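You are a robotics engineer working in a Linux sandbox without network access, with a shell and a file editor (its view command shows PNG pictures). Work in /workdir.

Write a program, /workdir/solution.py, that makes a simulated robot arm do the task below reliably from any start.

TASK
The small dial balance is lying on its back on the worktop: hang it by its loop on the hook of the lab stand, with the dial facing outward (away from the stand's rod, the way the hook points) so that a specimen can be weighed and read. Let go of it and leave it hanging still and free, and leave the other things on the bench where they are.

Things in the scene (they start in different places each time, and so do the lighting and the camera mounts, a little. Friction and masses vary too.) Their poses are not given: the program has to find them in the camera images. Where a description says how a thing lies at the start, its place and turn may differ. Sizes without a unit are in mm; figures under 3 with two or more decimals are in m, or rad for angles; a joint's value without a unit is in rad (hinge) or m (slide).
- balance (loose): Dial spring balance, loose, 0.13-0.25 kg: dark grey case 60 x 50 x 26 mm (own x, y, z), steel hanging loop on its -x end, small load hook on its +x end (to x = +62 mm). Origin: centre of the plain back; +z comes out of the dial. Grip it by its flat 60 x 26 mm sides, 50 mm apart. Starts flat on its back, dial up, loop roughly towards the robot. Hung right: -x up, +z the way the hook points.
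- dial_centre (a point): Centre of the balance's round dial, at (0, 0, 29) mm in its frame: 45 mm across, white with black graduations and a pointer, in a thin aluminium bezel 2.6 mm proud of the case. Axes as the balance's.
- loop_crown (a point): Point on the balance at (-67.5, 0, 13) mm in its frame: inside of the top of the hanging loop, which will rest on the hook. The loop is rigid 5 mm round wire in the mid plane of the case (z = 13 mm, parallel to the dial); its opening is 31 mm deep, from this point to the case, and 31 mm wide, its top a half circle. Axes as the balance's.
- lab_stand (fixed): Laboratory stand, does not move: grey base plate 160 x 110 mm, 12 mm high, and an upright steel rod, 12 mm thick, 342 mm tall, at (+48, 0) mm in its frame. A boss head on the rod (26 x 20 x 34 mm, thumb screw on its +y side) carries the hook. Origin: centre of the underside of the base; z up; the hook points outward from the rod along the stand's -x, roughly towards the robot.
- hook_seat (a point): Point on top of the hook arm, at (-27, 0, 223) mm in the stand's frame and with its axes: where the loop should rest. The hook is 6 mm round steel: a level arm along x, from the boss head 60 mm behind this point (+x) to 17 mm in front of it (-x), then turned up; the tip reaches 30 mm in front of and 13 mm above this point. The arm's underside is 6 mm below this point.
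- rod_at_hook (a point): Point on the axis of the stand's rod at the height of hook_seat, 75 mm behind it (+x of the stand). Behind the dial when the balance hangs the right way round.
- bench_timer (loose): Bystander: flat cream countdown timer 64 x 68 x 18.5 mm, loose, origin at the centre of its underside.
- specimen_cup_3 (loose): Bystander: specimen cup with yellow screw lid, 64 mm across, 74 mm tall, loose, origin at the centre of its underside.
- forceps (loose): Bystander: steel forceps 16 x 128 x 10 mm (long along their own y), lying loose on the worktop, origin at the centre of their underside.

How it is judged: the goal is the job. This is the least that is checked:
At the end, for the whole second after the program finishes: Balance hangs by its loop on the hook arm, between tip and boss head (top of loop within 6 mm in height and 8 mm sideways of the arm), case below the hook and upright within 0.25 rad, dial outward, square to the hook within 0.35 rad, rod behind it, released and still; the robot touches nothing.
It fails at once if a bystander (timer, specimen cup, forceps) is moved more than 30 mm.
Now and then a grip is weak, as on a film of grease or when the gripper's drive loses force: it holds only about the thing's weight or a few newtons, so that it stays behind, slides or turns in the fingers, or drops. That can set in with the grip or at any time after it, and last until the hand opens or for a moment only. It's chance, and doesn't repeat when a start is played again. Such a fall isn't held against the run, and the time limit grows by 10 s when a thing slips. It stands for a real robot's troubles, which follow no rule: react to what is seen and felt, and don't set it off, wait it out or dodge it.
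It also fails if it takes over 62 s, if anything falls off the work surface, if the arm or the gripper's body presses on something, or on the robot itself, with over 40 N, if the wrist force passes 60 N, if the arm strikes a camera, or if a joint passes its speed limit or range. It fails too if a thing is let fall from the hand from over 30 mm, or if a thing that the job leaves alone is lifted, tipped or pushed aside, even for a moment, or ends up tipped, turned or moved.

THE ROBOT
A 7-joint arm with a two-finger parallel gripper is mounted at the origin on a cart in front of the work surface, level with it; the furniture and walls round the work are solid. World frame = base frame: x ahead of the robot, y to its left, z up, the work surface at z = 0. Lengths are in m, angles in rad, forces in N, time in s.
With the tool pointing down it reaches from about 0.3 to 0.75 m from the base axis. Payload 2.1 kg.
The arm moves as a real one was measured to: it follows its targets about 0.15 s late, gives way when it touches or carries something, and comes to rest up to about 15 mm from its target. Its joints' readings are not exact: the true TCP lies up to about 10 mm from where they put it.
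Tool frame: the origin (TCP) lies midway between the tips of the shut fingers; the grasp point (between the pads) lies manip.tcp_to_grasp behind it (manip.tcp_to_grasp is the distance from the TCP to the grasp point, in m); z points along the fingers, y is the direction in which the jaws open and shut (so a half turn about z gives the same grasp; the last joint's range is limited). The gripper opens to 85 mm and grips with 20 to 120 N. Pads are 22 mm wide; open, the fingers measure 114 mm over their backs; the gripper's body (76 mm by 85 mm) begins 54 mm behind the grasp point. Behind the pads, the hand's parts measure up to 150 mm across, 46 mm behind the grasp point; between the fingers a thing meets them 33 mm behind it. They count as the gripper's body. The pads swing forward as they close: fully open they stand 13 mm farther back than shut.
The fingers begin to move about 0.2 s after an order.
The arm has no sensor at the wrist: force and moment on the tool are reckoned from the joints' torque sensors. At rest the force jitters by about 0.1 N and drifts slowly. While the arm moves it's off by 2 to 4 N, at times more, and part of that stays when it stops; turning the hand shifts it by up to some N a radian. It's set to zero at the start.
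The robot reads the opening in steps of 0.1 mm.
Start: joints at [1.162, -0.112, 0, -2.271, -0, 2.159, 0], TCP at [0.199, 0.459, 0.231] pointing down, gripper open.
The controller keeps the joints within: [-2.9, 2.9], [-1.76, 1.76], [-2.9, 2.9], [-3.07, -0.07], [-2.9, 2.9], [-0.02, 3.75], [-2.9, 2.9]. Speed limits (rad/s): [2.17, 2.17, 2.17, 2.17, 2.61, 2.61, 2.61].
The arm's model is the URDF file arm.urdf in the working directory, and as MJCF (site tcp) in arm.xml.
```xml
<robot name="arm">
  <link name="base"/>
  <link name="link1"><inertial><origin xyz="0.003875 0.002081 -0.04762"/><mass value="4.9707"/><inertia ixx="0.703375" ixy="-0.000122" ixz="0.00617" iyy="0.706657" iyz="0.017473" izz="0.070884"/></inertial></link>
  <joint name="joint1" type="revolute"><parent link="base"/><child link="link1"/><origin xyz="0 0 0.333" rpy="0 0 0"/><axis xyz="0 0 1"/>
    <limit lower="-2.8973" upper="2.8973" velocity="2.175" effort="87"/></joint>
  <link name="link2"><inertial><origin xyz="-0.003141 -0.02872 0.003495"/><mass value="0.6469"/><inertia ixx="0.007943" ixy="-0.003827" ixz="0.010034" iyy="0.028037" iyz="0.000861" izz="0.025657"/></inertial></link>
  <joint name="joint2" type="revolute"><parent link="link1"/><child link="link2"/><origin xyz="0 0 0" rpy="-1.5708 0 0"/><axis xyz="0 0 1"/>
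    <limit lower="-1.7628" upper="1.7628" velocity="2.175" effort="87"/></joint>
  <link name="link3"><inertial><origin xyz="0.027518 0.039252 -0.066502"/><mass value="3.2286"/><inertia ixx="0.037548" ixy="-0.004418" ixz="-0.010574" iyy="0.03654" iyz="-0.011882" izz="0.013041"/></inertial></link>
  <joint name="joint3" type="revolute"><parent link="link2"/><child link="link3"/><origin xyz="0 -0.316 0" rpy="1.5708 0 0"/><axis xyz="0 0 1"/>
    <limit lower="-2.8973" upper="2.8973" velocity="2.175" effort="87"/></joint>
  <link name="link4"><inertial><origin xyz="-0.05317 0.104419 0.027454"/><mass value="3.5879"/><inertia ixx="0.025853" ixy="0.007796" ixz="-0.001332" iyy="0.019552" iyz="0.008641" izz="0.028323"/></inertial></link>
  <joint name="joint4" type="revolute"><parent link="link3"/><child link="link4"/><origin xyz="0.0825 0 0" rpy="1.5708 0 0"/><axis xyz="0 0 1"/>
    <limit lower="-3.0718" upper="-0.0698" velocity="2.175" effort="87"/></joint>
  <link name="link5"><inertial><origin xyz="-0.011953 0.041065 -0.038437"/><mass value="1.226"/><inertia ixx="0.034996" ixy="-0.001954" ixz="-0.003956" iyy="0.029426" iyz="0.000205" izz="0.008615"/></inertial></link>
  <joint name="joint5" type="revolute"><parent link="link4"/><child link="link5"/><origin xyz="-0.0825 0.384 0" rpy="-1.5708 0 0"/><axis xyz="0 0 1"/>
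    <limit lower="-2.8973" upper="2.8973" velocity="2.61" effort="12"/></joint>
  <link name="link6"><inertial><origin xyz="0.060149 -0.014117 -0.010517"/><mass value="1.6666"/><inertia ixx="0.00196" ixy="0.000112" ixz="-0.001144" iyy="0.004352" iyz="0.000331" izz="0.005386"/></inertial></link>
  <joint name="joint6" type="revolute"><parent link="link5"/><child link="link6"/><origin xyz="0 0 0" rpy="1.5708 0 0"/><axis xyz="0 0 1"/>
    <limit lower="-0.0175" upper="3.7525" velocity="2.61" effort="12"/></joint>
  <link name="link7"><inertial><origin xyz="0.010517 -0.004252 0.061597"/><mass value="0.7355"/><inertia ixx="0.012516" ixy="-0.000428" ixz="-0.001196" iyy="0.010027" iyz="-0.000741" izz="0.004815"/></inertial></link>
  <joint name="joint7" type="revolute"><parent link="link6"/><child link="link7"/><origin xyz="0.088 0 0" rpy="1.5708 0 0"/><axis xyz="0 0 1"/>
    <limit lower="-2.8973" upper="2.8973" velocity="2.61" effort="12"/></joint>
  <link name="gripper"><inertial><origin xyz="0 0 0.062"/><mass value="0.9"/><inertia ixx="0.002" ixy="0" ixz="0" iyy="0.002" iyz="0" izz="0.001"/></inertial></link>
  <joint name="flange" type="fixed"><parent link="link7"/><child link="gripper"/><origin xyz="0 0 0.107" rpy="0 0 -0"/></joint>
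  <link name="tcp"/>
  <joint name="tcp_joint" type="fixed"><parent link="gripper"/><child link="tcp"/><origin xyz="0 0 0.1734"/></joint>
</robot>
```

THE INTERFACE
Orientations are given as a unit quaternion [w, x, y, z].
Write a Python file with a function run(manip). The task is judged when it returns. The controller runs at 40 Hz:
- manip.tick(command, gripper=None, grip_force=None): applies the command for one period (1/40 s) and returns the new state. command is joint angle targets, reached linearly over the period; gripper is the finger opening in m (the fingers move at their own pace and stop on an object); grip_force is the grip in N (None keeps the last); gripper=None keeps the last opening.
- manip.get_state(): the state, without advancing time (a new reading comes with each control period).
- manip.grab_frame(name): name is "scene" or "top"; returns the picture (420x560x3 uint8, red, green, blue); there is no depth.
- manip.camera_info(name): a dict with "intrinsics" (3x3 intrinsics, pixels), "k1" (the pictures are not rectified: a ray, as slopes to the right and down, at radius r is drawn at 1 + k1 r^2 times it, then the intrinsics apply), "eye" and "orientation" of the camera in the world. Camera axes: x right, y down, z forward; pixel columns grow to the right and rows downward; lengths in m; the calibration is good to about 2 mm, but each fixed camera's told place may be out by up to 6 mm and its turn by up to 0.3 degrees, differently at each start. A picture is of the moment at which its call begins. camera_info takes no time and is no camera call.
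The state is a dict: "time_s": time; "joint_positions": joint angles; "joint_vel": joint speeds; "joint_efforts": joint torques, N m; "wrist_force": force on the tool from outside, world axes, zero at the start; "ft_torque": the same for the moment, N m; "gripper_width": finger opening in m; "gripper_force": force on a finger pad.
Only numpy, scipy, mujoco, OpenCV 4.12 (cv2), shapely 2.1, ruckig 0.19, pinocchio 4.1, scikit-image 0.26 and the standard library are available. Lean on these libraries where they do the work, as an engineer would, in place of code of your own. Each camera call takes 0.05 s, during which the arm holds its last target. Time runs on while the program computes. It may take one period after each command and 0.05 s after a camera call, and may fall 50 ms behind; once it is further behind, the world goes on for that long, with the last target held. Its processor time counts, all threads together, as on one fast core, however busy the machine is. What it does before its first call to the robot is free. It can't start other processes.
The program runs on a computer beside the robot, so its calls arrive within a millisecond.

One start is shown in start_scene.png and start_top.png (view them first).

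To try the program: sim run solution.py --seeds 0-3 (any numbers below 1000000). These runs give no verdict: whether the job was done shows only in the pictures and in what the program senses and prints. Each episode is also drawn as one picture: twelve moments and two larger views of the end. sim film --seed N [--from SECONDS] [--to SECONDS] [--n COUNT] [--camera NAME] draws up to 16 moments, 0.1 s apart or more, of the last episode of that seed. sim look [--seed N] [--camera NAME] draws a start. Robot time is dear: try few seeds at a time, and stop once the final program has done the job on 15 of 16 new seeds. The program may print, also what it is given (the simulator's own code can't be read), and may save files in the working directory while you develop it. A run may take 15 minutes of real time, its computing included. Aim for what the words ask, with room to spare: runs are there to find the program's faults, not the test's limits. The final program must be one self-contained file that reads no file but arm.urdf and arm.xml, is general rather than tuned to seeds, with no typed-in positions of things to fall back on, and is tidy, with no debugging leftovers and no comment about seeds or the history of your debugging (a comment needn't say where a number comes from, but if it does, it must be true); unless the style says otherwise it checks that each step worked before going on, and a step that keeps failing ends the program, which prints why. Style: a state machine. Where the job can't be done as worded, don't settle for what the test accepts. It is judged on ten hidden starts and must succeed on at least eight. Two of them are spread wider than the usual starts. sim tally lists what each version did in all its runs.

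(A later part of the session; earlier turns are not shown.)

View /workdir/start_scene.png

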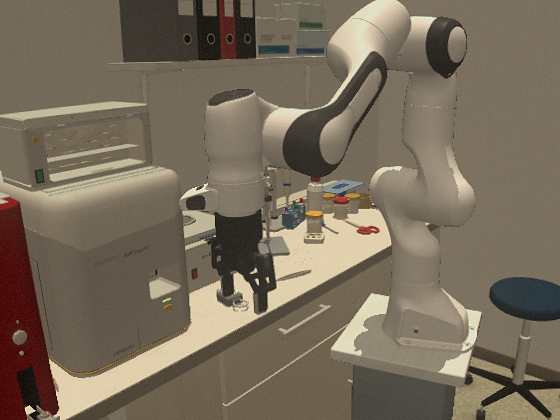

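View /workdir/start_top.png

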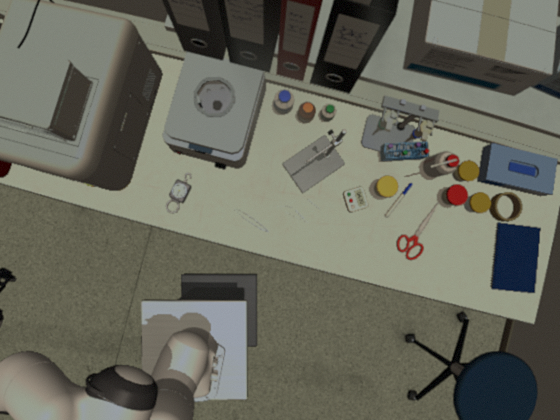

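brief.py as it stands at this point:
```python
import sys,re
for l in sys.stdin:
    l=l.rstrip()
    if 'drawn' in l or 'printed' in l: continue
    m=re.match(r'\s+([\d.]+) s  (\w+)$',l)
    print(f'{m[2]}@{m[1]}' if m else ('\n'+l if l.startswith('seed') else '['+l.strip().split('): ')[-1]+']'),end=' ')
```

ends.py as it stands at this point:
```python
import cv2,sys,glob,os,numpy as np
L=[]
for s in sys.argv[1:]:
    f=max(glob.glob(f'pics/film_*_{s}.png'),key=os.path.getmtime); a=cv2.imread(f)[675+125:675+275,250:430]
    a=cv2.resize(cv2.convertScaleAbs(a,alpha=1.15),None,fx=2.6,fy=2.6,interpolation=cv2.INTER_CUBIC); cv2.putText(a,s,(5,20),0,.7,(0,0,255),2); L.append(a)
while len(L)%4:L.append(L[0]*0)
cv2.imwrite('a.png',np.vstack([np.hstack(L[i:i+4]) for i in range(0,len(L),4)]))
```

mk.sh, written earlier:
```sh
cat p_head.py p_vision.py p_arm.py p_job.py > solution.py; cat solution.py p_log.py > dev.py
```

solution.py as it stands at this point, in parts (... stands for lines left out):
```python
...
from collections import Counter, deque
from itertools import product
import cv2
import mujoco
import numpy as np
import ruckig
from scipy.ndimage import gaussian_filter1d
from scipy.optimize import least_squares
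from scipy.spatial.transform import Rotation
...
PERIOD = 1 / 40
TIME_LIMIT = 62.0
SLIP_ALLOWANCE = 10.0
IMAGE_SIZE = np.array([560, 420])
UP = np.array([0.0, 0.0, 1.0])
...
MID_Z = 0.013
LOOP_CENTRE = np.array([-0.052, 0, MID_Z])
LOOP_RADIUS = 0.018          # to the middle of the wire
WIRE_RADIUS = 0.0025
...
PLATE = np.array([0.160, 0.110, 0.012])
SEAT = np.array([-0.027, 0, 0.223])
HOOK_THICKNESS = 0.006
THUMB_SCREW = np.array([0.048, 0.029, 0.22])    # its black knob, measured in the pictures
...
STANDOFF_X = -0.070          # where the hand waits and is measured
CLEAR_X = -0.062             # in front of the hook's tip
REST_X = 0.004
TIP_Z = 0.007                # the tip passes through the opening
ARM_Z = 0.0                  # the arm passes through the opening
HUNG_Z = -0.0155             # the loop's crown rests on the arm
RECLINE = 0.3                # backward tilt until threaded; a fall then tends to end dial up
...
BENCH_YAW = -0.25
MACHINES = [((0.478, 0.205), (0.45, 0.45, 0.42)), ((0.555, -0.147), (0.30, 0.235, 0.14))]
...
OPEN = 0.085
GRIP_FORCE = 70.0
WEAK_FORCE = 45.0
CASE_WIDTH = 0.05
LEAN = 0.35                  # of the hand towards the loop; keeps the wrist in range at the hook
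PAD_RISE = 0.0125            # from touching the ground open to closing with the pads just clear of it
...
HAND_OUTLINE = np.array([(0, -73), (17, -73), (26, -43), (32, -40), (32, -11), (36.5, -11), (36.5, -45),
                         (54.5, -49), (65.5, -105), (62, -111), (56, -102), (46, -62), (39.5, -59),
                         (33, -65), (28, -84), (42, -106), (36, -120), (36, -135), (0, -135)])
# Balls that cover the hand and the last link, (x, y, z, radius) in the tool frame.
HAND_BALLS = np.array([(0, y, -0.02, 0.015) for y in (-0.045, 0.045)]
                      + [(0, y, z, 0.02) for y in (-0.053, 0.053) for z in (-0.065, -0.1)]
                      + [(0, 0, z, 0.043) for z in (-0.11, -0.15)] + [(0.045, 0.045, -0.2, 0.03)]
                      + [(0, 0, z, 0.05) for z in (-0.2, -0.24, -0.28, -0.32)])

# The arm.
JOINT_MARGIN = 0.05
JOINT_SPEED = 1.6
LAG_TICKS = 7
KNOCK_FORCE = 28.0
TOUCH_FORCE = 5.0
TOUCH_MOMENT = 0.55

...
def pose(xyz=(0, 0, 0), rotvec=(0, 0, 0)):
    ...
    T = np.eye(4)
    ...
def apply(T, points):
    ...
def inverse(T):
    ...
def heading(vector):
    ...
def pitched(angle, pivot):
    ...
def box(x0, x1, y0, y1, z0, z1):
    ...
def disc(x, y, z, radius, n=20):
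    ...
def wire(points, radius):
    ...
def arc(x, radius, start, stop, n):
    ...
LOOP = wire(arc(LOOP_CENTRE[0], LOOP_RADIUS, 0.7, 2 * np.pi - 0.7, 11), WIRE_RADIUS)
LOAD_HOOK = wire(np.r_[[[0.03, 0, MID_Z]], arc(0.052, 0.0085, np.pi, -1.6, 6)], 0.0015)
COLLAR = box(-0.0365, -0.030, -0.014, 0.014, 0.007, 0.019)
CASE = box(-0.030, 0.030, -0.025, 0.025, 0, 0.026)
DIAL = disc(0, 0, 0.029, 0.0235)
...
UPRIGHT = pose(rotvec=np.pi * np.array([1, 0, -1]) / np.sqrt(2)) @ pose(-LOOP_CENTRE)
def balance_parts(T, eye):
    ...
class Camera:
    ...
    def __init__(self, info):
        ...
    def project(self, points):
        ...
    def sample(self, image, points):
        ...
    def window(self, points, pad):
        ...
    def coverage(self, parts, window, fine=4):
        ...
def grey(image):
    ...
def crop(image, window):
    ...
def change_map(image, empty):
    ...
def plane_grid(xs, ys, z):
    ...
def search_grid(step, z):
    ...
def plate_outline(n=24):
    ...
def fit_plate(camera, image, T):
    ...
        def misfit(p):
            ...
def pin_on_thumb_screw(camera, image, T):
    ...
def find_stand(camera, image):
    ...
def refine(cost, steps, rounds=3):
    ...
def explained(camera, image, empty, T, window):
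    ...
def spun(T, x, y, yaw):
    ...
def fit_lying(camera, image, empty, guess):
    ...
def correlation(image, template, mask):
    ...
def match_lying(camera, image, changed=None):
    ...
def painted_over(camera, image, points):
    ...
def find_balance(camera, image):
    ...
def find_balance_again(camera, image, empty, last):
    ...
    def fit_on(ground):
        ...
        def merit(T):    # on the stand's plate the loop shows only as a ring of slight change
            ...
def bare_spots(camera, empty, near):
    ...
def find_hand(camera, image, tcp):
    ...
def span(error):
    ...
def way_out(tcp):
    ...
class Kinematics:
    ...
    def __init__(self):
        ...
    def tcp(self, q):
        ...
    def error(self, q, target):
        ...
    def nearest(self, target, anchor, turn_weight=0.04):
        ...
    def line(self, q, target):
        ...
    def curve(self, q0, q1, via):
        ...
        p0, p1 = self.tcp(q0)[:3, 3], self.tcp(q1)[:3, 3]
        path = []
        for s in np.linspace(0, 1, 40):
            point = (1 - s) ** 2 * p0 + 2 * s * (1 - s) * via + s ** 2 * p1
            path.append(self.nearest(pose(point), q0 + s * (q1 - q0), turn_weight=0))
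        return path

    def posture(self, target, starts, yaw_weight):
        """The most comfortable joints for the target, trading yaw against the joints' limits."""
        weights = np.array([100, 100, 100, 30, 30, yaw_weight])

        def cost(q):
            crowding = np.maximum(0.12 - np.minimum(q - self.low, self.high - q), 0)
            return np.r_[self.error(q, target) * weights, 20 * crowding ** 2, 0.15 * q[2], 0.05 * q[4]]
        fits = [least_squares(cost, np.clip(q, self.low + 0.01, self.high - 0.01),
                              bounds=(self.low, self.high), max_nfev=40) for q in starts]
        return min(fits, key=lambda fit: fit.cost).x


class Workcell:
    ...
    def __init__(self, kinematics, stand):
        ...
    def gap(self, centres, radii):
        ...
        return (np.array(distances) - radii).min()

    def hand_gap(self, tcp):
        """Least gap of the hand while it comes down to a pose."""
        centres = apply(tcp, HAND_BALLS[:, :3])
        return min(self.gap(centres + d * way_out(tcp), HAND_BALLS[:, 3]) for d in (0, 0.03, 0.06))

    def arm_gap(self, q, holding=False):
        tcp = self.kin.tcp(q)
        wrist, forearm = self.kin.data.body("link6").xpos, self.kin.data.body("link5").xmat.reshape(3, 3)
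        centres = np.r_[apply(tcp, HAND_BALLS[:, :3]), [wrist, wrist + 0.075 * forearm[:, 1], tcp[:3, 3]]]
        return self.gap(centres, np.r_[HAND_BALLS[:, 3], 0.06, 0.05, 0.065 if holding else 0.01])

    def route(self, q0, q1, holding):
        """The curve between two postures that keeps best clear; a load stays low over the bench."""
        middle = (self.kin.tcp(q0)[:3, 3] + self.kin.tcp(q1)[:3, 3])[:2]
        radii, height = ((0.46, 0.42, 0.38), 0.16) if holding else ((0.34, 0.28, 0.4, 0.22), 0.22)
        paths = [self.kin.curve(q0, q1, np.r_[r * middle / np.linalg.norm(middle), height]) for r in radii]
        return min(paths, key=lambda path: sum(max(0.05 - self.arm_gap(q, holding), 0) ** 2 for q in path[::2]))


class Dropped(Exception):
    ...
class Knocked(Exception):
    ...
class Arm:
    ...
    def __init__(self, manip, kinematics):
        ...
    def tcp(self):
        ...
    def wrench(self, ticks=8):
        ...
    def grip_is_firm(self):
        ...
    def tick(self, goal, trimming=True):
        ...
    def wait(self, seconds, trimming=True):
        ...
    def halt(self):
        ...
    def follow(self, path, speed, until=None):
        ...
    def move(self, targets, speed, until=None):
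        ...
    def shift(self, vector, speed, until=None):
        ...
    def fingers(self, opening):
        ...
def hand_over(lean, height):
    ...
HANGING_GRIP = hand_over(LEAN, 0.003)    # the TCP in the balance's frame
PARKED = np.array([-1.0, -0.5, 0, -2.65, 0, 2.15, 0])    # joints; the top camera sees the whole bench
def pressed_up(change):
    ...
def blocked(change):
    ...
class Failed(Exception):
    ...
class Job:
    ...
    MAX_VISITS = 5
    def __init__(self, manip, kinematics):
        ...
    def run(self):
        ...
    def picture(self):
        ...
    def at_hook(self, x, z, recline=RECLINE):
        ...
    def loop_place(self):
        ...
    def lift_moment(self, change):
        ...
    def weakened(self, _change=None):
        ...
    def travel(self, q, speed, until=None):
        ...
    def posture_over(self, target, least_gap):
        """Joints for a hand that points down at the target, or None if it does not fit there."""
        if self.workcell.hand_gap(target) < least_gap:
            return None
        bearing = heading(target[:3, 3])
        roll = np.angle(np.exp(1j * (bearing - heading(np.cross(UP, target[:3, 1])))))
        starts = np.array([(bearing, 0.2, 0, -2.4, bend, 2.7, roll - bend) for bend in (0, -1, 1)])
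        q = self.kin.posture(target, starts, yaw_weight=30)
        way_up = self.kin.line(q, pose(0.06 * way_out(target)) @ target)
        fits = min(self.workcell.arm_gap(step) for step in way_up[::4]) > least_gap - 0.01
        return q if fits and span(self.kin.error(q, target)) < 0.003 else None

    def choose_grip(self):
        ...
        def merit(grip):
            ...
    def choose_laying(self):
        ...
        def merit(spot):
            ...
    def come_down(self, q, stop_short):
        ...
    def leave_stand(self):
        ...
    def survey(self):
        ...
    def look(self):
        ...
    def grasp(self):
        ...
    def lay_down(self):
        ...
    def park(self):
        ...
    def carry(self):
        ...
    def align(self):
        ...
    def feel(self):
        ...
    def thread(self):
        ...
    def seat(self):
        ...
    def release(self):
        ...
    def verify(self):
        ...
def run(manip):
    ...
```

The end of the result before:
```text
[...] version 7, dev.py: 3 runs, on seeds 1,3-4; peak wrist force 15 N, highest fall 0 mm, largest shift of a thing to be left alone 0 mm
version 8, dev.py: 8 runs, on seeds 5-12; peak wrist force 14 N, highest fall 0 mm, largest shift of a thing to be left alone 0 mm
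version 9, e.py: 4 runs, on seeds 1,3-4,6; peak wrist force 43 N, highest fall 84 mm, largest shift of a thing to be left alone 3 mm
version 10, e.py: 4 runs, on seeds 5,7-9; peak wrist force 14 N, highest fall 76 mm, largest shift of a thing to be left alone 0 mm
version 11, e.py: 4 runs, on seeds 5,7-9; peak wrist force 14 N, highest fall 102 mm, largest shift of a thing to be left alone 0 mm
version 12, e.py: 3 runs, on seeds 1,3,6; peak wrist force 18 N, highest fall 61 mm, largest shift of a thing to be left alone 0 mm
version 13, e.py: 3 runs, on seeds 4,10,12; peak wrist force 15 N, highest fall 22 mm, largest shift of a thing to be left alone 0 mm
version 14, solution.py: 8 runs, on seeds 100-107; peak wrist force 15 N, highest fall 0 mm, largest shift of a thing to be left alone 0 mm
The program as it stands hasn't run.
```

```bash
cd /workdir && sed -n '/def run(self)/,/def travel/p' p_job.py; sim run solution.py --seeds 208,106 | python3 brief.py; python3 ends.py 208 106
```

```text
    def run(self):
        visits = Counter()
        state = self.survey
        while state:
            visits[state] += 1
            if visits[state] > self.MAX_VISITS:
                raise Failed(f"step '{state.__name__}' keeps failing")
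            print(f"{self.arm.state['time_s']:5.1f} s  {state.__name__}")
            try:
                state = state()
            except Dropped:
                print("the balance slipped out of the fingers")
                self.deadline = TIME_LIMIT + SLIP_ALLOWANCE
                state = self.park
            except Knocked:
                raise Failed(f"the hand met an obstacle in step '{state.__name__}'") from None

    # Helpers

    def picture(self):
        return grey(self.manip.grab_frame("top"))

    def at_hook(self, x, z, recline=RECLINE):
        """TCP pose that puts the loop's centre x along the hook and z above the seat."""
        centre = apply(self.stand, SEAT + (x, 0, z)) + self.correction
        return pose(centre) @ self.hang_turn @ pitched(-recline, LOOP_CENTRE) @ self.grip

    def loop_place(self):
        """Where the loop's centre is now, from the seat in the stand's axes."""
        centre = apply(self.arm.tcp() @ inverse(self.grip), LOOP_CENTRE) - self.correction
        return apply(inverse(self.stand), centre) - SEAT

    def lift_moment(self, change):
        """Moment from an upward push on the held balance; it is less noisy than the force."""
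        return -change[3:] @ self.stand[:3, 1]

    def weakened(self, _change=None):
        return self.arm.grip_weakened

    def travel(self, q, speed, until=None):

seed 208: ran (28.6 s, 1.18 s of it while the program computed) [{'wrist_N': 12.37, 'joint_speed': 0.62}] survey@0.0 grasp@0.0 carry@9.2 align@11.8 feel@12.2 thread@17.8 seat@20.5 release@23.6 verify@25.8 [the balance hangs still on the hook] 
seed 106: ran (28.56 s, 1.28 s of it while the program computed) [{'wrist_N': 15.35, 'joint_speed': 0.67}] survey@0.0 grasp@0.0 carry@9.3 align@11.6 feel@11.9 thread@17.6 seat@20.3 release@23.3 verify@25.6 [the balance hangs still on the hook] [2 run]
```

View /workdir/a.png

```bash
cd /workdir && ls; cat clr.py t8.py; ls looks | head -5
```

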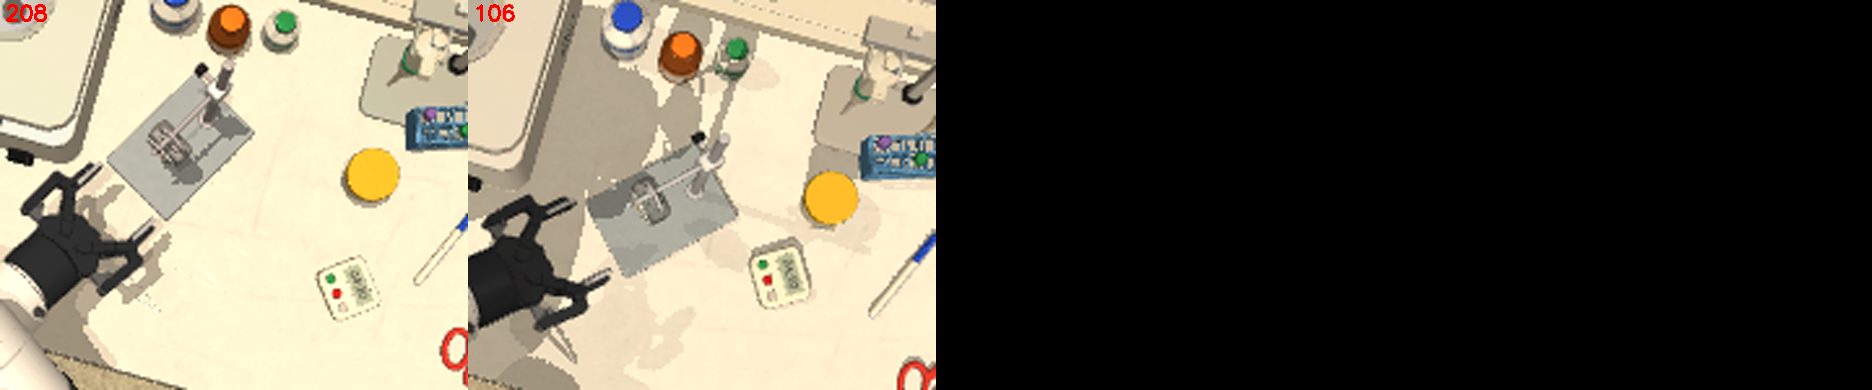

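```text
a.png
arm.urdf
arm.xml
armsim.py
b.png
brief.py
clr.py
data
det.pkl
dev.py
e.py
ends.py
exp1.py
h_drop.py
h_side.py
h_turn.py
k2.py
k3.py
k4.py
kin.py
looks
mk.sh
ortho.py
p.npy
p_arm.py
p_head.py
p_job.py
p_log.py
p_vision.py
pics
pl.py
probe.py
solution.py
start_scene.png
start_top.png
t1.py
t10.py
t2.py
t3.py
t4.py
t5.py
t6.py
t7.py
t8.py
t9.py
tune.py
tv.py
v.py
v2.py
v3.py
v4.py
v5.py
v6.py
v7.py
v8.py
z.py
import numpy as np
from solution import *
K=Kinematics()
def boxd(P,corner,ang,lx,ly,h):
    Q=apply(inverse(pose((*corner,0),(0,0,ang))),P); lo=np.array([0,min(0,ly),0]);hi=np.array([lx,max(0,ly),h])
    return np.linalg.norm(np.maximum(np.maximum(lo-Q,Q-hi),0),axis=1)
B=np.array([(0,y,-.02,.015) for y in(-.045,.045)]+[(0,y,z,.02) for y in(-.053,.053) for z in(-.065,-.1)]+[(0,0,z,.043) for z in(-.11,-.15)]+[(0,0,z,.05) for z in(-.2,-.25,-.3,-.33)]+[(.045,.045,-.2,.03)])
def spheres(q):
    T=K.tcp(q); d=K.data; w=d.xpos[6].copy(); e=d.xpos[4].copy(); y5=d.xmat[5].reshape(3,3)[:,1]
    return np.r_[np.c_[apply(T,B[:,:3]),B[:,3]],[[*w,.06],[*(w+.08*y5),.05],[*(w+.06*y5+.3*(e-w)),.045],[*(w+.6*(e-w)),.06]]]
def clear(path):
    o=[]
    for q in path:
        S=spheres(q); P=S[:,:3]
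        base=np.hypot(np.hypot(P[:,0],P[:,1]),np.maximum(P[:,2]-.4,0))-.1
        o.append([(boxd(P,(.478,.205),-.25,.45,.45,.42)-S[:,3]).min(),min((boxd(P,(.555,-.147),-.25,.3,.235,.125)-S[:,3]).min(),(boxd(P,(.578,-.147),-.25,.3,.225,.146)-S[:,3]).min()),(base-S[:,3])[:-1].min()])
    return np.min(o,0)
class Fake:
    def get_state(s): return dict(joint_positions=np.array([1.162,-.112,0,-2.271,0,2.159,0]),time_s=0)
    def camera_info(s,n): return dict(intrinsics=np.eye(3),k1=0,eye=[0,0,1],orientation=[1,0,0,0])
def job():
    j=Job(Fake(),K); j.paths=[]
    def follow(path,speed,until=None): j.paths.append(np.array(path)); j.arm.goal=path[-1]; j.arm.state['joint_positions']=path[-1]; return False
    j.arm.follow=follow; j.arm.wait=lambda *a,**k:None
    return j
from solution import *
import pickle,glob,sys
from multiprocessing import Pool
d=pickle.load(open('data/s106.pkl','rb')); c0=d['top'][0]
items=[('106',c0,d['top'][1][0]),('106b',c0,d['top'][1][1])]+[(f[-8:-4],)+(lambda x:(x[0],x[1][0]))(pickle.load(open(f,'rb'))['top']) for f in sorted(glob.glob('data/start*'))]+[(f[6:9],c0,cv2.imread(f)[...,::-1].copy()) for f in sorted(glob.glob('looks/*'))]
def one(it):
    n,c,im=it; cam=Camera(c); g=grey(im); S=find_stand(cam,g); B=find_balance(cam,g); T=[]
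    for X,pts,h in((S,[[-.055,0,.233],[-.044,0,.22],[.02,0,.22],[.048,0,.342],*box(-.08,.08,-.055,.055,.012,.012)],40),(B and B[0],[[0,0,.029],*box(-.03,.03,-.025,.025,.026,.026),*arc(-.052,.018,1,5.3,5)],30)):
        if X is None: T.append(np.zeros((200,200 if h==40 else 150,3),np.uint8)); continue
        uv=cam.project(apply(X,pts)); o=np.maximum((uv.min(0)/2+uv.max(0)/2).astype(int)-(h,40),0)
        a=cv2.resize(cv2.convertScaleAbs(im[o[1]:o[1]+80,o[0]:o[0]+2*h,::-1],alpha=1.25),(5*h,200),interpolation=cv2.INTER_CUBIC)
        for p in (uv-o+.5)*2.5-.5: cv2.circle(a,tuple(np.round(p).astype(int).tolist()),1,(0,0,255),-1)
        T.append(a)
    a=np.hstack(T); cv2.putText(a,n,(3,14),0,.5,(255,0,0),2)
    return a,(n,S,B and B[0],match_lying(cam,g)[1])
if __name__=='__main__':
    R=Pool(4).map(one,items); L=[r[0] for r in R]; pickle.dump([r[1] for r in R],open('det.pkl','wb'))
    while len(L)%50:L.append(L[0]*0)
    for k,nm in enumerate('ab'): cv2.imwrite(nm+'.png',np.vstack([np.hstack(L[i:i+5]) for i in range(50*k,50*k+50,5)]))
    A=np.array([[*S[:2,3],heading(S[:3,0]),*B[:2,3],heading(B[:3,0]),sc] for _,(n,S,B,sc) in R if S is not None and B is not None]); print(len(A),len(R),'\n',np.percentile(A,[0,3,50,97,100],axis=0).round(3))
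200.png
201.png
202.png
203.png
204.png
```

```bash
cd /workdir && cat > t11.py <<'E'
from clr import *
import pickle
np.set_printoptions(precision=3,suppress=True,linewidth=200)
D=pickle.load(open('det.pkl','rb'))
A=[]
for n,S,B,sc in D:
    w=Workcell(K,S); g=w.hand_gap(B@HANGING_GRIP); A.append((round(g,4),n,B[:2,3].round(3),round(heading(B[:3,0]),2),S[:2,3].round(3),round(heading(S[:3,0]),2)))
for a in sorted(A,key=lambda a:a[0])[:12]: print(a)
print(np.percentile([[*B[:2,3],heading(B[:3,0]),*S[:2,3],heading(S[:3,0])] for n,S,B,sc in D],[0,5,50,95,100],axis=0))
E
python3 t11.py; python3 -c "
import cv2
a=cv2.imread('looks/208.png'); cv2.imwrite('b.png',cv2.resize(a,None,fx=2,fy=2,interpolation=cv2.INTER_CUBIC))"
```

View /workdir/b.png

```text
(np.float64(-0.02), '208', array([0.562, 0.038]), np.float64(0.98), array([ 0.594, -0.308]), np.float64(-0.77))
(np.float64(0.0163), '240', array([ 0.495, -0.088]), np.float64(0.79), array([ 0.589, -0.415]), np.float64(-0.8))
(np.float64(0.0172), '222', array([0.485, 0.104]), np.float64(-0.56), array([ 0.532, -0.361]), np.float64(-0.57))
(np.float64(0.0195), '221', array([0.487, 0.114]), np.float64(0.02), array([ 0.569, -0.313]), np.float64(-0.67))
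(np.float64(0.0243), '205', array([ 0.503, -0.225]), np.float64(-0.6), array([ 0.566, -0.359]), np.float64(-0.93))
(np.float64(0.0245), '228', array([ 0.524, -0.009]), np.float64(0.38), array([ 0.56, -0.38]), np.float64(-0.91))
(np.float64(0.0247), '216', array([ 0.529, -0.017]), np.float64(0.21), array([ 0.61 , -0.329]), np.float64(-0.75))
(np.float64(0.0252), '215', array([ 0.515, -0.006]), np.float64(0.6), array([ 0.543, -0.408]), np.float64(-0.62))
(np.float64(0.0256), '9511', array([0.544, 0.098]), np.float64(0.56), array([ 0.589, -0.335]), np.float64(-1.05))
(np.float64(0.0257), '206', array([ 0.488, -0.064]), np.float64(0.86), array([ 0.527, -0.402]), np.float64(-0.87))
(np.float64(0.026), '258', array([0.54 , 0.092]), np.float64(-0.06), array([ 0.577, -0.363]), np.float64(-0.99))
(np.float64(0.0261), '255', array([0.515, 0.012]), np.float64(0.68), array([ 0.555, -0.283]), np.float64(-0.75))
[[ 0.447 -0.256 -0.725  0.488 -0.436 -1.052]
 [ 0.453 -0.21  -0.575  0.51  -0.418 -1.036]
 [ 0.491  0.006  0.174  0.546 -0.342 -0.803]
 [ 0.533  0.084  0.785  0.585 -0.276 -0.568]
 [ 0.562  0.114  0.982  0.614 -0.235 -0.526]]
```

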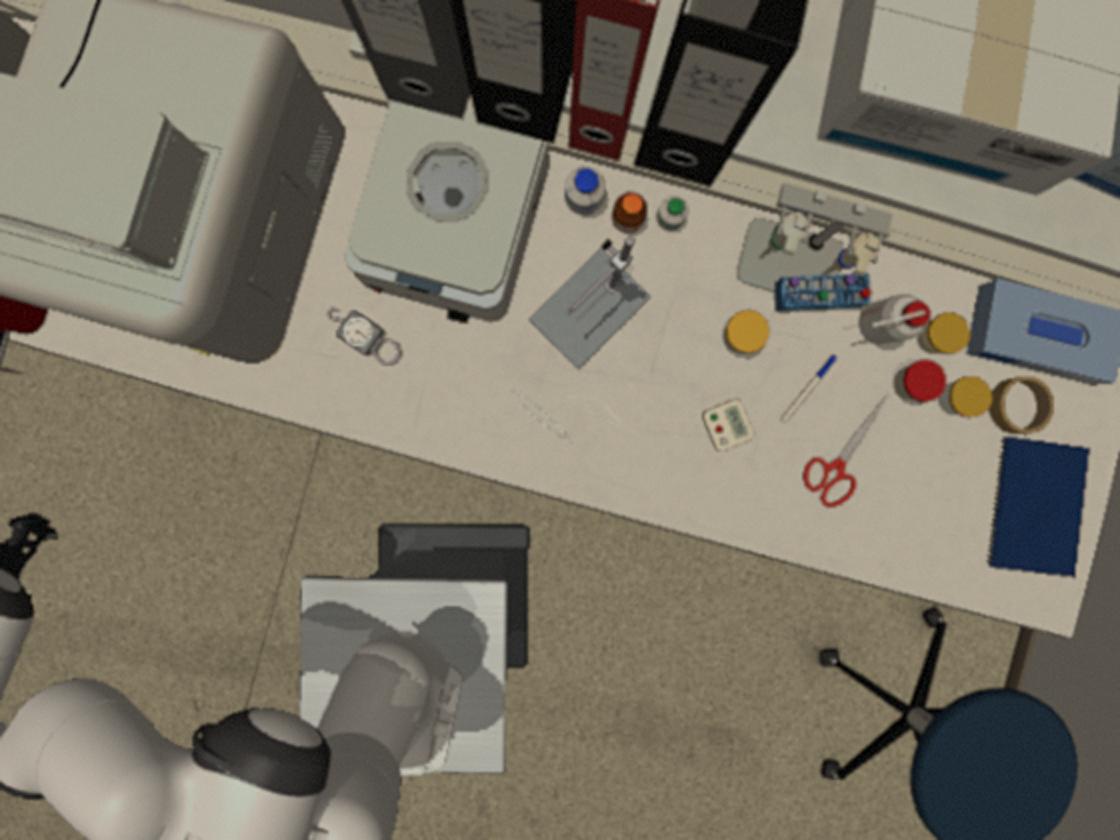

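```bash
cd /workdir && sim run solution.py --seeds 0,222 | python3 brief.py; python3 ends.py 0 222; ls pics | tail -5; sim film --seed 0 --n 12 --camera scene
```

```text

seed 0: ran (39.16 s, 1.43 s of it while the program computed) [{'wrist_N': 13.76, 'joint_speed': 0.75}] survey@0.0 grasp@0.0 lay_down@7.3 grasp@13.6 carry@20.6 align@22.4 feel@22.7 thread@28.4 seat@31.0 release@34.1 verify@36.3 [the balance hangs still on the hook] 
seed 222: stopped at 5.82 s: the arm or the gripper's body pressed on something with over 40 N (arm wrist1 on sediment_analyser_c1) (5.82 s, 1.43 s of it while the program computed) [{'wrist_N': 6.33, 'joint_speed': 0.43}] survey@0.0 grasp@0.0 [2 run] look_89.png
look_9.png
look_90.png
look_91.png
look_92.png
picture: /workdir/pics/part_0_0.png
```

```bash
cd /workdir && sim film --seed 222 --from 3.5 --to 5.9 --n 6 --camera scene; sim film --seed 222 --from 3.0 --to 5.9 --n 6 --camera top; ls -t pics | head -5; cat p_log.py; cat arm.xml | head -80
```

```text
picture: /workdir/pics/part_1_222.png
picture: /workdir/pics/part_2_222.png
part_2_222.png
part_1_222.png
part_0_0.png
film_63_222.png
film_63_0.png


_run = run
def run(manip):
    import pickle, time, os
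    class Log:
        def __init__(s): s.rows=[]; s.fr=[]; s.job=None; s.tcp_to_grasp=manip.tcp_to_grasp
        def get_state(s): return manip.get_state()
        def camera_info(s,n): return manip.camera_info(n)
        def tick(s,q,g=None,f=None):
            st=manip.tick(q,g,f); s.rows.append((np.array(q),dict(st,ref=s.job.arm.past_goals[0]))); return st
        def grab_frame(s,n):
            import sys
            fr=sys._getframe(1); fr=fr.f_back if fr.f_code.co_name=='picture' else fr
            st=manip.get_state(); im=manip.grab_frame(n); s.fr.append((fr.f_code.co_name+('_scene' if n=='scene' else ''),st,im,s.job.grip)); return im
    L=Log(); L.job=j=Job(L,Kinematics()); info=manip.camera_info('top')
    try:
        if 'HOOK' in globals(): HOOK(j)
        j.run()
    except Failed as e: print('giving up:',e)
    finally:
        f='data/%s_%.3f_%.3f.pkl'%(globals().get('TAG','r'),*j.stand[:2,3]); print(f,'yaw',round(heading(j.stand[:3,0]),2),'bal',j.first_place.round(3))
        pickle.dump(dict(info={n:manip.camera_info(n) for n in('top','scene')},rows=L.rows,fr=L.fr,S=j.stand),open(f,'wb'))
<mujoco model="arm">
  <compiler angle="radian" eulerseq="XYZ"/>
  <worldbody>
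    <body name="link1" pos="0 0 0.333" euler="0 0 0">
      <joint name="joint1" axis="0 0 1" range="-2.8973 2.8973" armature="0.178"/>
      <inertial pos="0.003875 0.002081 -0.04762" mass="4.9707" fullinertia="0.703375 0.706657 0.070884 -0.000122 0.00617 0.017473"/>
      <body name="link2" pos="0 0 0" euler="-1.5708 0 0">
        <joint name="joint2" axis="0 0 1" range="-1.7628 1.7628" armature="0.224"/>
        <inertial pos="-0.003141 -0.02872 0.003495" mass="0.6469" fullinertia="0.007943 0.028037 0.025657 -0.003827 0.010034 0.000861"/>
        <body name="link3" pos="0 -0.316 0" euler="1.5708 0 0">
          <joint name="joint3" axis="0 0 1" range="-2.8973 2.8973" armature="0.163"/>
          <inertial pos="0.027518 0.039252 -0.066502" mass="3.2286" fullinertia="0.037548 0.03654 0.013041 -0.004418 -0.010574 -0.011882"/>
          <body name="link4" pos="0.0825 0 0" euler="1.5708 0 0">
            <joint name="joint4" axis="0 0 1" range="-3.0718 -0.0698" armature="0.0147"/>
            <inertial pos="-0.05317 0.104419 0.027454" mass="3.5879" fullinertia="0.025853 0.019552 0.028323 0.007796 -0.001332 0.008641"/>
            <body name="link5" pos="-0.0825 0.384 0" euler="-1.5708 0 0">
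              <joint name="joint5" axis="0 0 1" range="-2.8973 2.8973" armature="0.0793"/>
              <inertial pos="-0.011953 0.041065 -0.038437" mass="1.226" fullinertia="0.034996 0.029426 0.008615 -0.001954 -0.003956 0.000205"/>
              <body name="link6" pos="0 0 0" euler="1.5708 0 0">
                <joint name="joint6" axis="0 0 1" range="-0.0175 3.7525" armature="0.0414"/>
                <inertial pos="0.060149 -0.014117 -0.010517" mass="1.6666" fullinertia="0.00196 0.004352 0.005386 0.000112 -0.001144 0.000331"/>
                <body name="link7" pos="0.088 0 0" euler="1.5708 0 0">
                  <joint name="joint7" axis="0 0 1" range="-2.8973 2.8973" armature="0.0268"/>
                  <inertial pos="0.010517 -0.004252 0.061597" mass="0.7355" fullinertia="0.012516 0.010027 0.004815 -0.000428 -0.001196 -0.000741"/>
                  <body name="gripper" pos="0 0 0.107" euler="0 0 -0">
                    <inertial pos="0 0 0.062" mass="0.9" diaginertia="0.002 0.002 0.001"/>
                    <site name="tcp" pos="0 0 0.1734"/>
                  </body>
                </body>
              </body>
            </body>
          </body>
        </body>
      </body>
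    </body>
  </worldbody>
</mujoco>
```

View /workdir/pics/part_1_222.png

View /workdir/pics/part_2_222.png

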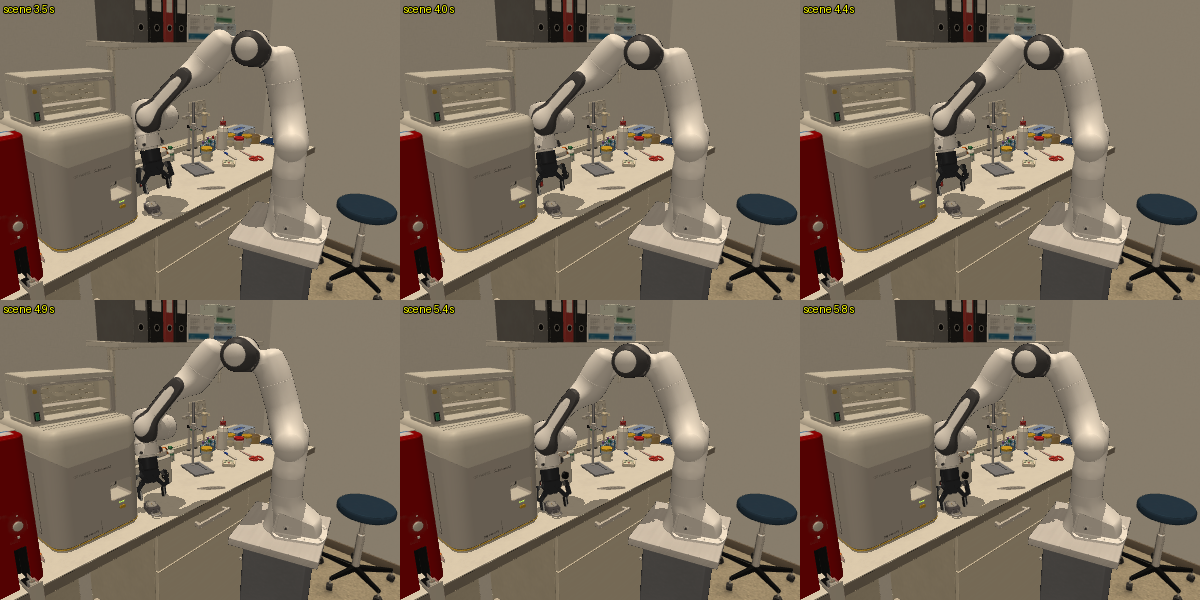

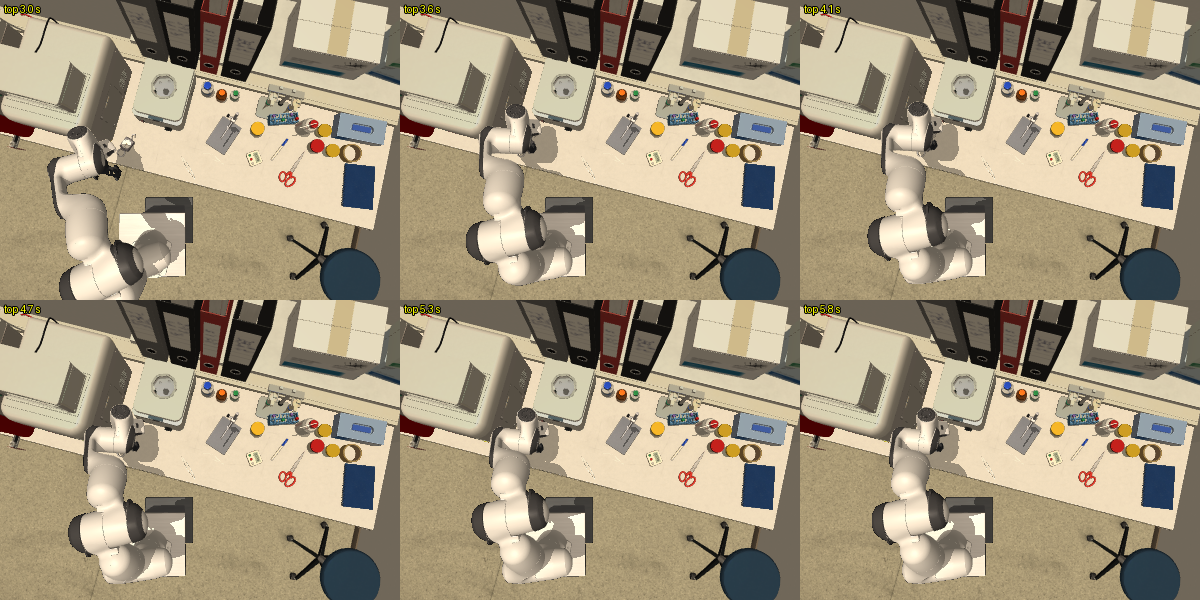

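```bash
cd /workdir && cat probe.py; cat > pr2.py <<'E'
import pickle
def run(manip):
    d={n:(manip.camera_info(n),[manip.grab_frame(n)]) for n in('top','scene')}
    pickle.dump(d,open('data/s222.pkl','wb'))
E
sim run pr2.py --seeds 222 | tail -3
cat > t12.py <<'E'
from clr import *
import pickle
np.set_printoptions(precision=3,suppress=True,linewidth=200)
d=pickle.load(open('data/s222.pkl','rb')); cam=Camera(d['top'][0]); g=grey(d['top'][1][0])
j=job(); j.stand=find_stand(cam,g); j.workcell=Workcell(K,j.stand); j.lying=find_balance(cam,g)[0]
print(j.lying[:2,3],heading(j.lying[:3,0]))
grip,q=j.choose_grip(); print(grip is HANGING_GRIP,q); j.come_down(q,.008)
for p in j.paths: print([round(1e3*j.workcell.arm_gap(x)) for x in p[::2]])
q=j.paths[1][-1]; K.tcp(q); w=K.data.body('link6').xpos; y=K.data.body('link5').xmat.reshape(3,3)[:,1]
print(w,y,apply(j.workcell.boxes[0][0],[w,w+.075*y,w+.125*y]))
out=[]
for n in('top','scene'):
    c=Camera(d[n][0]); a=cv2.resize(d[n][1][0][...,::-1],None,fx=3,fy=3,interpolation=cv2.INTER_CUBIC)
    for tb,s in j.workcell.boxes:
        P=box(0,s[0],0,s[1],0,s[2]); 
        for i in range(8):
            for k in range(i):
                if (P[i]!=P[k]).sum()==1:
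                    uv=(c.project(apply(inverse(tb),np.linspace(P[i],P[k],12)))+.5)*3-.5
                    cv2.polylines(a,[uv.astype(np.int32)],False,(0,0,255),1)
    out.append(a[:800,:900] if n=='top' else a[300:1100,:900])
cv2.imwrite('a.png',np.hstack(out))
E
python3 t12.py
```

View /workdir/a.png

```text
import numpy as np, pickle, time
def run(manip):
    d={n:(manip.camera_info(n),[manip.grab_frame(n) for _ in range(2)]) for n in ('top','scene')}
    pickle.dump(d,open('data/start_%d.pkl'%int(time.time()*1000),'wb'))
seed 222: ran (1.4 s)
  peaks (forces smoothed over 0.04 s; joint_speed as a share of its limit): {'wrist_N': 0.04, 'joint_speed': 0.0}
1 run
[0.484 0.116] -0.5890486225480862
False [ 0.138  0.432  0.019 -2.174  0.278  2.363  0.523]
[252, 239, 224, 207, 188, 167, 145, 121, 98, 74, 52, 24, -4, -19, -7, 12, 28, 17, 10, 9]
[10, 9, 9, 8, 8, 7]
[0.468 0.073 0.305] [0.08  0.986 0.149] [[ 0.023 -0.13   0.305]
 [ 0.011 -0.057  0.317]
 [ 0.002 -0.008  0.324]]
```

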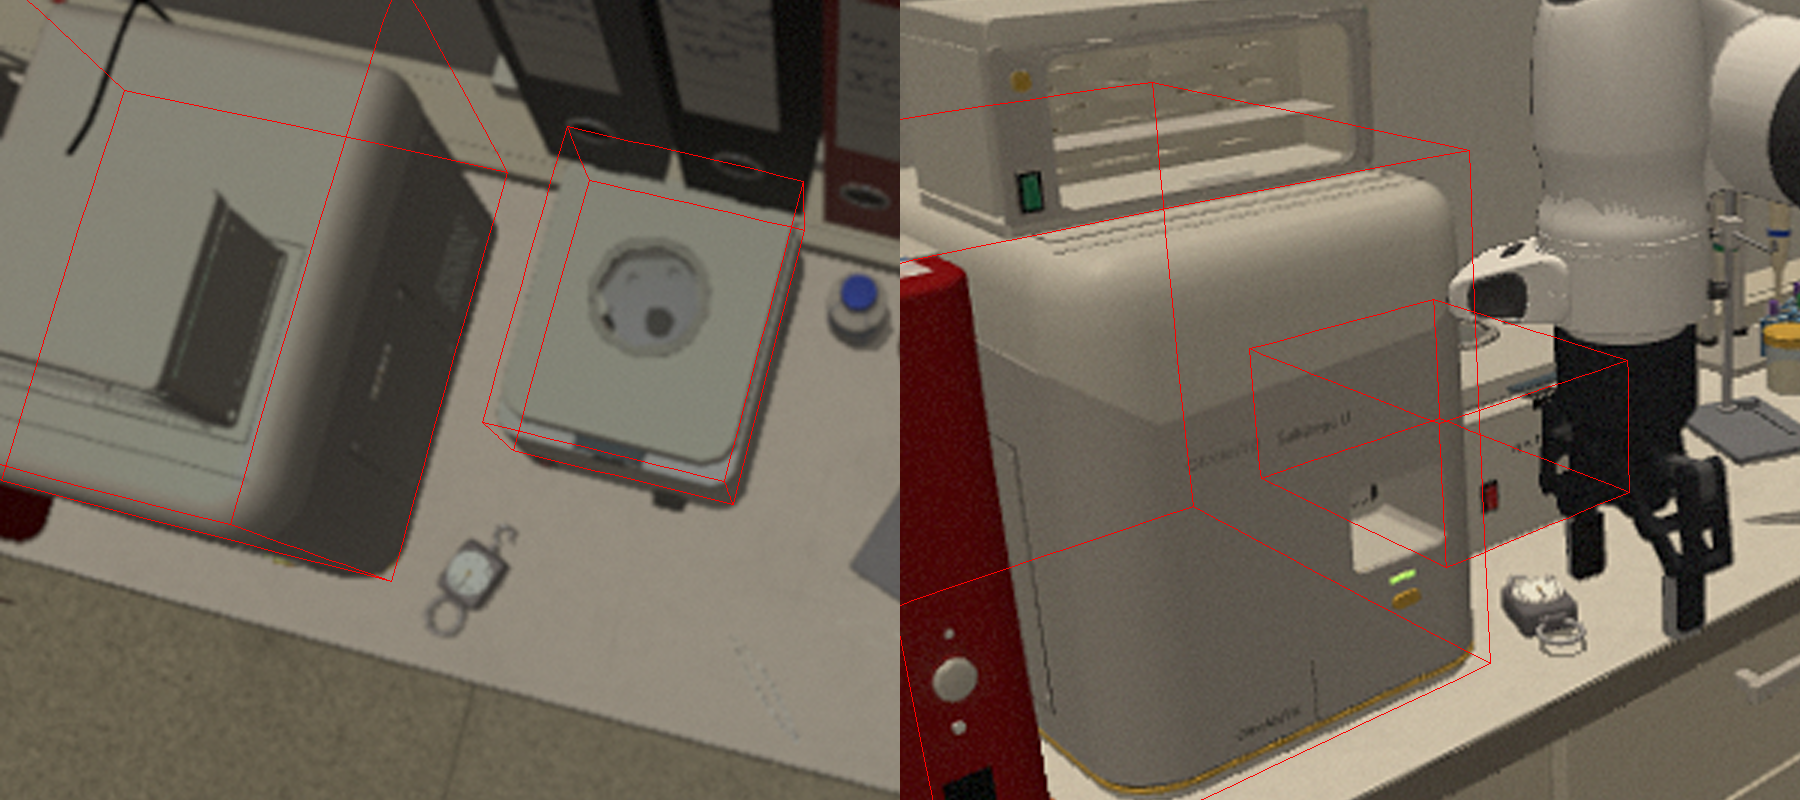

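```bash
cd /workdir && cp solution.py sol_v15.py && python3 - <<'E'
def sub(f,a,b):
    s=open(f).read(); assert s.count(a)==1,(f,a); open(f,'w').write(s.replace(a,b))
sub('p_head.py','''# The arm.
''','''# The arm. The balls cover the wrist and forearm, (x, y, z, radius) in link 5's frame.
WRIST_BALLS = np.array([(0, 0, 0, 0.06), (0, 0.08, 0, 0.057), (0, 0.085, -0.08, 0.04), (0, 0.06, -0.16, 0.05)])
WRIST_ROOM = 0.04            # the gap aimed for; half of it is the least accepted
''')
sub('p_arm.py','''    def posture(self, target, starts, yaw_weight):
        """The most comfortable joints for the target, trading yaw against the joints' limits."""''','''    def posture(self, target, starts, yaw_weight, penalty=lambda q: 0):
        """The most comfortable joints for the target, trading yaw against the joints' limits."""''')
sub('p_arm.py','0.15 * q[2], 0.05 * q[4]]','0.15 * q[2], 0.05 * q[4], penalty(q)]')
sub('p_arm.py','''        tcp = self.kin.tcp(q)
        wrist, forearm = self.kin.data.body("link6").xpos, self.kin.data.body("link5").xmat.reshape(3, 3)
        centres = np.r_[apply(tcp, HAND_BALLS[:, :3]), [wrist, wrist + 0.075 * forearm[:, 1], tcp[:3, 3]]]
        return self.gap(centres, np.r_[HAND_BALLS[:, 3], 0.06, 0.05, 0.065 if holding else 0.01])
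''','''        """Least gap of the wrist, the hand and its load."""
        balls = np.r_[HAND_BALLS, [(0, 0, 0, 0.065 if holding else 0.01)]]
        return min(self.wrist_gap(q), self.gap(apply(self.kin.tcp(q), balls[:, :3]), balls[:, 3]))
''')
sub('p_arm.py','''    def arm_gap(self''','''    def wrist_gap(self, q):
        self.kin.tcp(q)
        link = self.kin.data.body("link5")
        return self.gap(link.xpos + WRIST_BALLS[:, :3] @ link.xmat.reshape(3, 3).T, WRIST_BALLS[:, 3])

    def arm_gap(self''')
sub('p_arm.py','''        middle = (self.kin.tcp(q0)[:3, 3] + self.kin.tcp(q1)[:3, 3])[:2]
        radii, height = ((0.46, 0.42, 0.38), 0.16) if holding else ((0.34, 0.28, 0.4, 0.22), 0.22)
        paths = [self.kin.curve(q0, q1, np.r_[r * middle / np.linalg.norm(middle), height]) for r in radii]
        return min(paths, key=lambda path: sum(max(0.05 - self.arm_gap(q, holding), 0) ** 2 for q in path[::2]))
''','''        first, last = (heading(self.kin.tcp(q)[:3, 3]) for q in (q0, q1))
        bearings = ((first + last) / 2, min(first, last), min(first, last) - 0.3)
        radii, height = ((0.46, 0.42, 0.38), 0.16) if holding else ((0.34, 0.28, 0.4, 0.22), 0.22)
        room = min(0.05, self.arm_gap(q0, holding), self.arm_gap(q1, holding))
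        best, least = None, np.inf
        for bearing, radius in product(bearings, radii):
            path = self.kin.curve(q0, q1, np.array([radius * np.cos(bearing), radius * np.sin(bearing), height]))
            shortfall = max(max(room - self.arm_gap(q, holding), WRIST_ROOM - self.wrist_gap(q)) for q in path[::2])
            if shortfall < least - 0.001:
                best, least = path, shortfall
            if least < 0.002:
                break
        return best
''')
sub('p_job.py','''        way_up = self.kin.line(q, pose(0.06 * way_out(target)) @ target)
        fits = min(self.workcell.arm_gap(step) for step in way_up[::4]) > least_gap - 0.01
''','''        if self.workcell.wrist_gap(q) < WRIST_ROOM + 0.01:    # swing the elbow aside
            starts = [q + swing * np.array([-1, 0, 1, 0, 0, 0, 0]) for swing in (0, -0.6, 0.6)]
            q = self.kin.posture(target, starts, 30,
                                 lambda q: 15 * max(WRIST_ROOM + 0.01 - self.workcell.wrist_gap(q), 0))
        way_up = self.kin.line(q, pose(0.06 * way_out(target)) @ target)
        fits = min(self.workcell.wrist_gap(step) for step in way_up[::4]) > WRIST_ROOM / 2
''')
E
sh mk.sh; cat > t13.py <<'E'
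from clr import *
import pickle,time,sys
from multiprocessing import Pool
np.set_printoptions(precision=2,suppress=True,linewidth=220)
def one(a):
    x,y,yaw=a
    j=job(); j.stand=pose((.55,-.34,0),(0,0,-.8)); w=j.workcell=Workcell(K,j.stand); j.lying=pose((x,y,0),(0,0,yaw)); t=time.process_time()
    try:
        j.grip,q=j.choose_grip(); rel=j.grip is not HANGING_GRIP; j.come_down(q,.008); t=time.process_time()-t; j.arm.goal=j.paths[-1][0]; j.arm.holding=True
        if rel:
            j.come_down(j.posture_over(pose((.47,-.08,0))@j.grip,.012) ,.01)
        else: j.carry()
        return f"{a} {'REL' if rel else '   '} hand {w.hand_gap(j.lying@j.grip)*1e3:.0f} arm {[int(1e3*min(w.arm_gap(q) for q in p)) for p in j.paths]} wrist {[int(1e3*min(w.wrist_gap(q) for q in p)) for p in j.paths]} t {t:.2f} err {span(K.error(q,j.lying@j.grip))*1e3:.1f} {q}"
    except Failed as e: return f"{a} {e} {w.hand_gap(j.lying@HANGING_GRIP):.3f} t {time.process_time()-t:.1f}"
    except TypeError: return f"{a} nolay"
print('\n'.join(Pool(4).map(one,[(x,y,yaw) for y in(0,.07,.115,.14) for x in(.46,.5,.545) for yaw in(-.9,-.55,0,.55,1.)])))
E
python3 t13.py
```

```text
multiprocessing.pool.RemoteTraceback: 
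"""
Traceback (most recent call last):
  File "/workdir/t13.py", line 11, in one
    j.come_down(j.posture_over(pose((.47,-.08,0))@j.grip,.012) ,.01)
    ~~~~~~~~~~~^^^^^^^^^^^^^^^^^^^^^^^^^^^^^^^^^^^^^^^^^^^^^^^^^^^^^
  File "/workdir/solution.py", line 820, in come_down
    near = self.kin.line(q, pose(stop_short * way_out(target)) @ target)[-1]
           ~~~~~~~~~~~~~^^^^^^^^^^^^^^^^^^^^^^^^^^^^^^^^^^^^^^^^^^^^^^^^
  File "/workdir/solution.py", line 506, in line
    for s in np.linspace(0, 1, 3 + int(span(error) / 0.006))[1:]:
                                   ~~~^^^^^^^^^^^^^^^^^^^^^
ValueError: cannot convert float NaN to integer
"""

The above exception was the direct cause of the following exception:

Traceback (most recent call last):
  File "/workdir/t13.py", line 16, in <module>
    print('\n'.join(Pool(4).map(one,[(x,y,yaw) for y in(0,.07,.115,.14) for x in(.46,.5,.545) for yaw in(-.9,-.55,0,.55,1.)])))
                    ~~~~~~~~~~~^^^^^^^^^^^^^^^^^^^^^^^^^^^^^^^^^^^^^^^^^^^^^^^^^^^^^^^^^^^^^^^^^^^^^^^^^^^^^^^^^^^^^^^^^^^^^^
ValueError: cannot convert float NaN to integer
```

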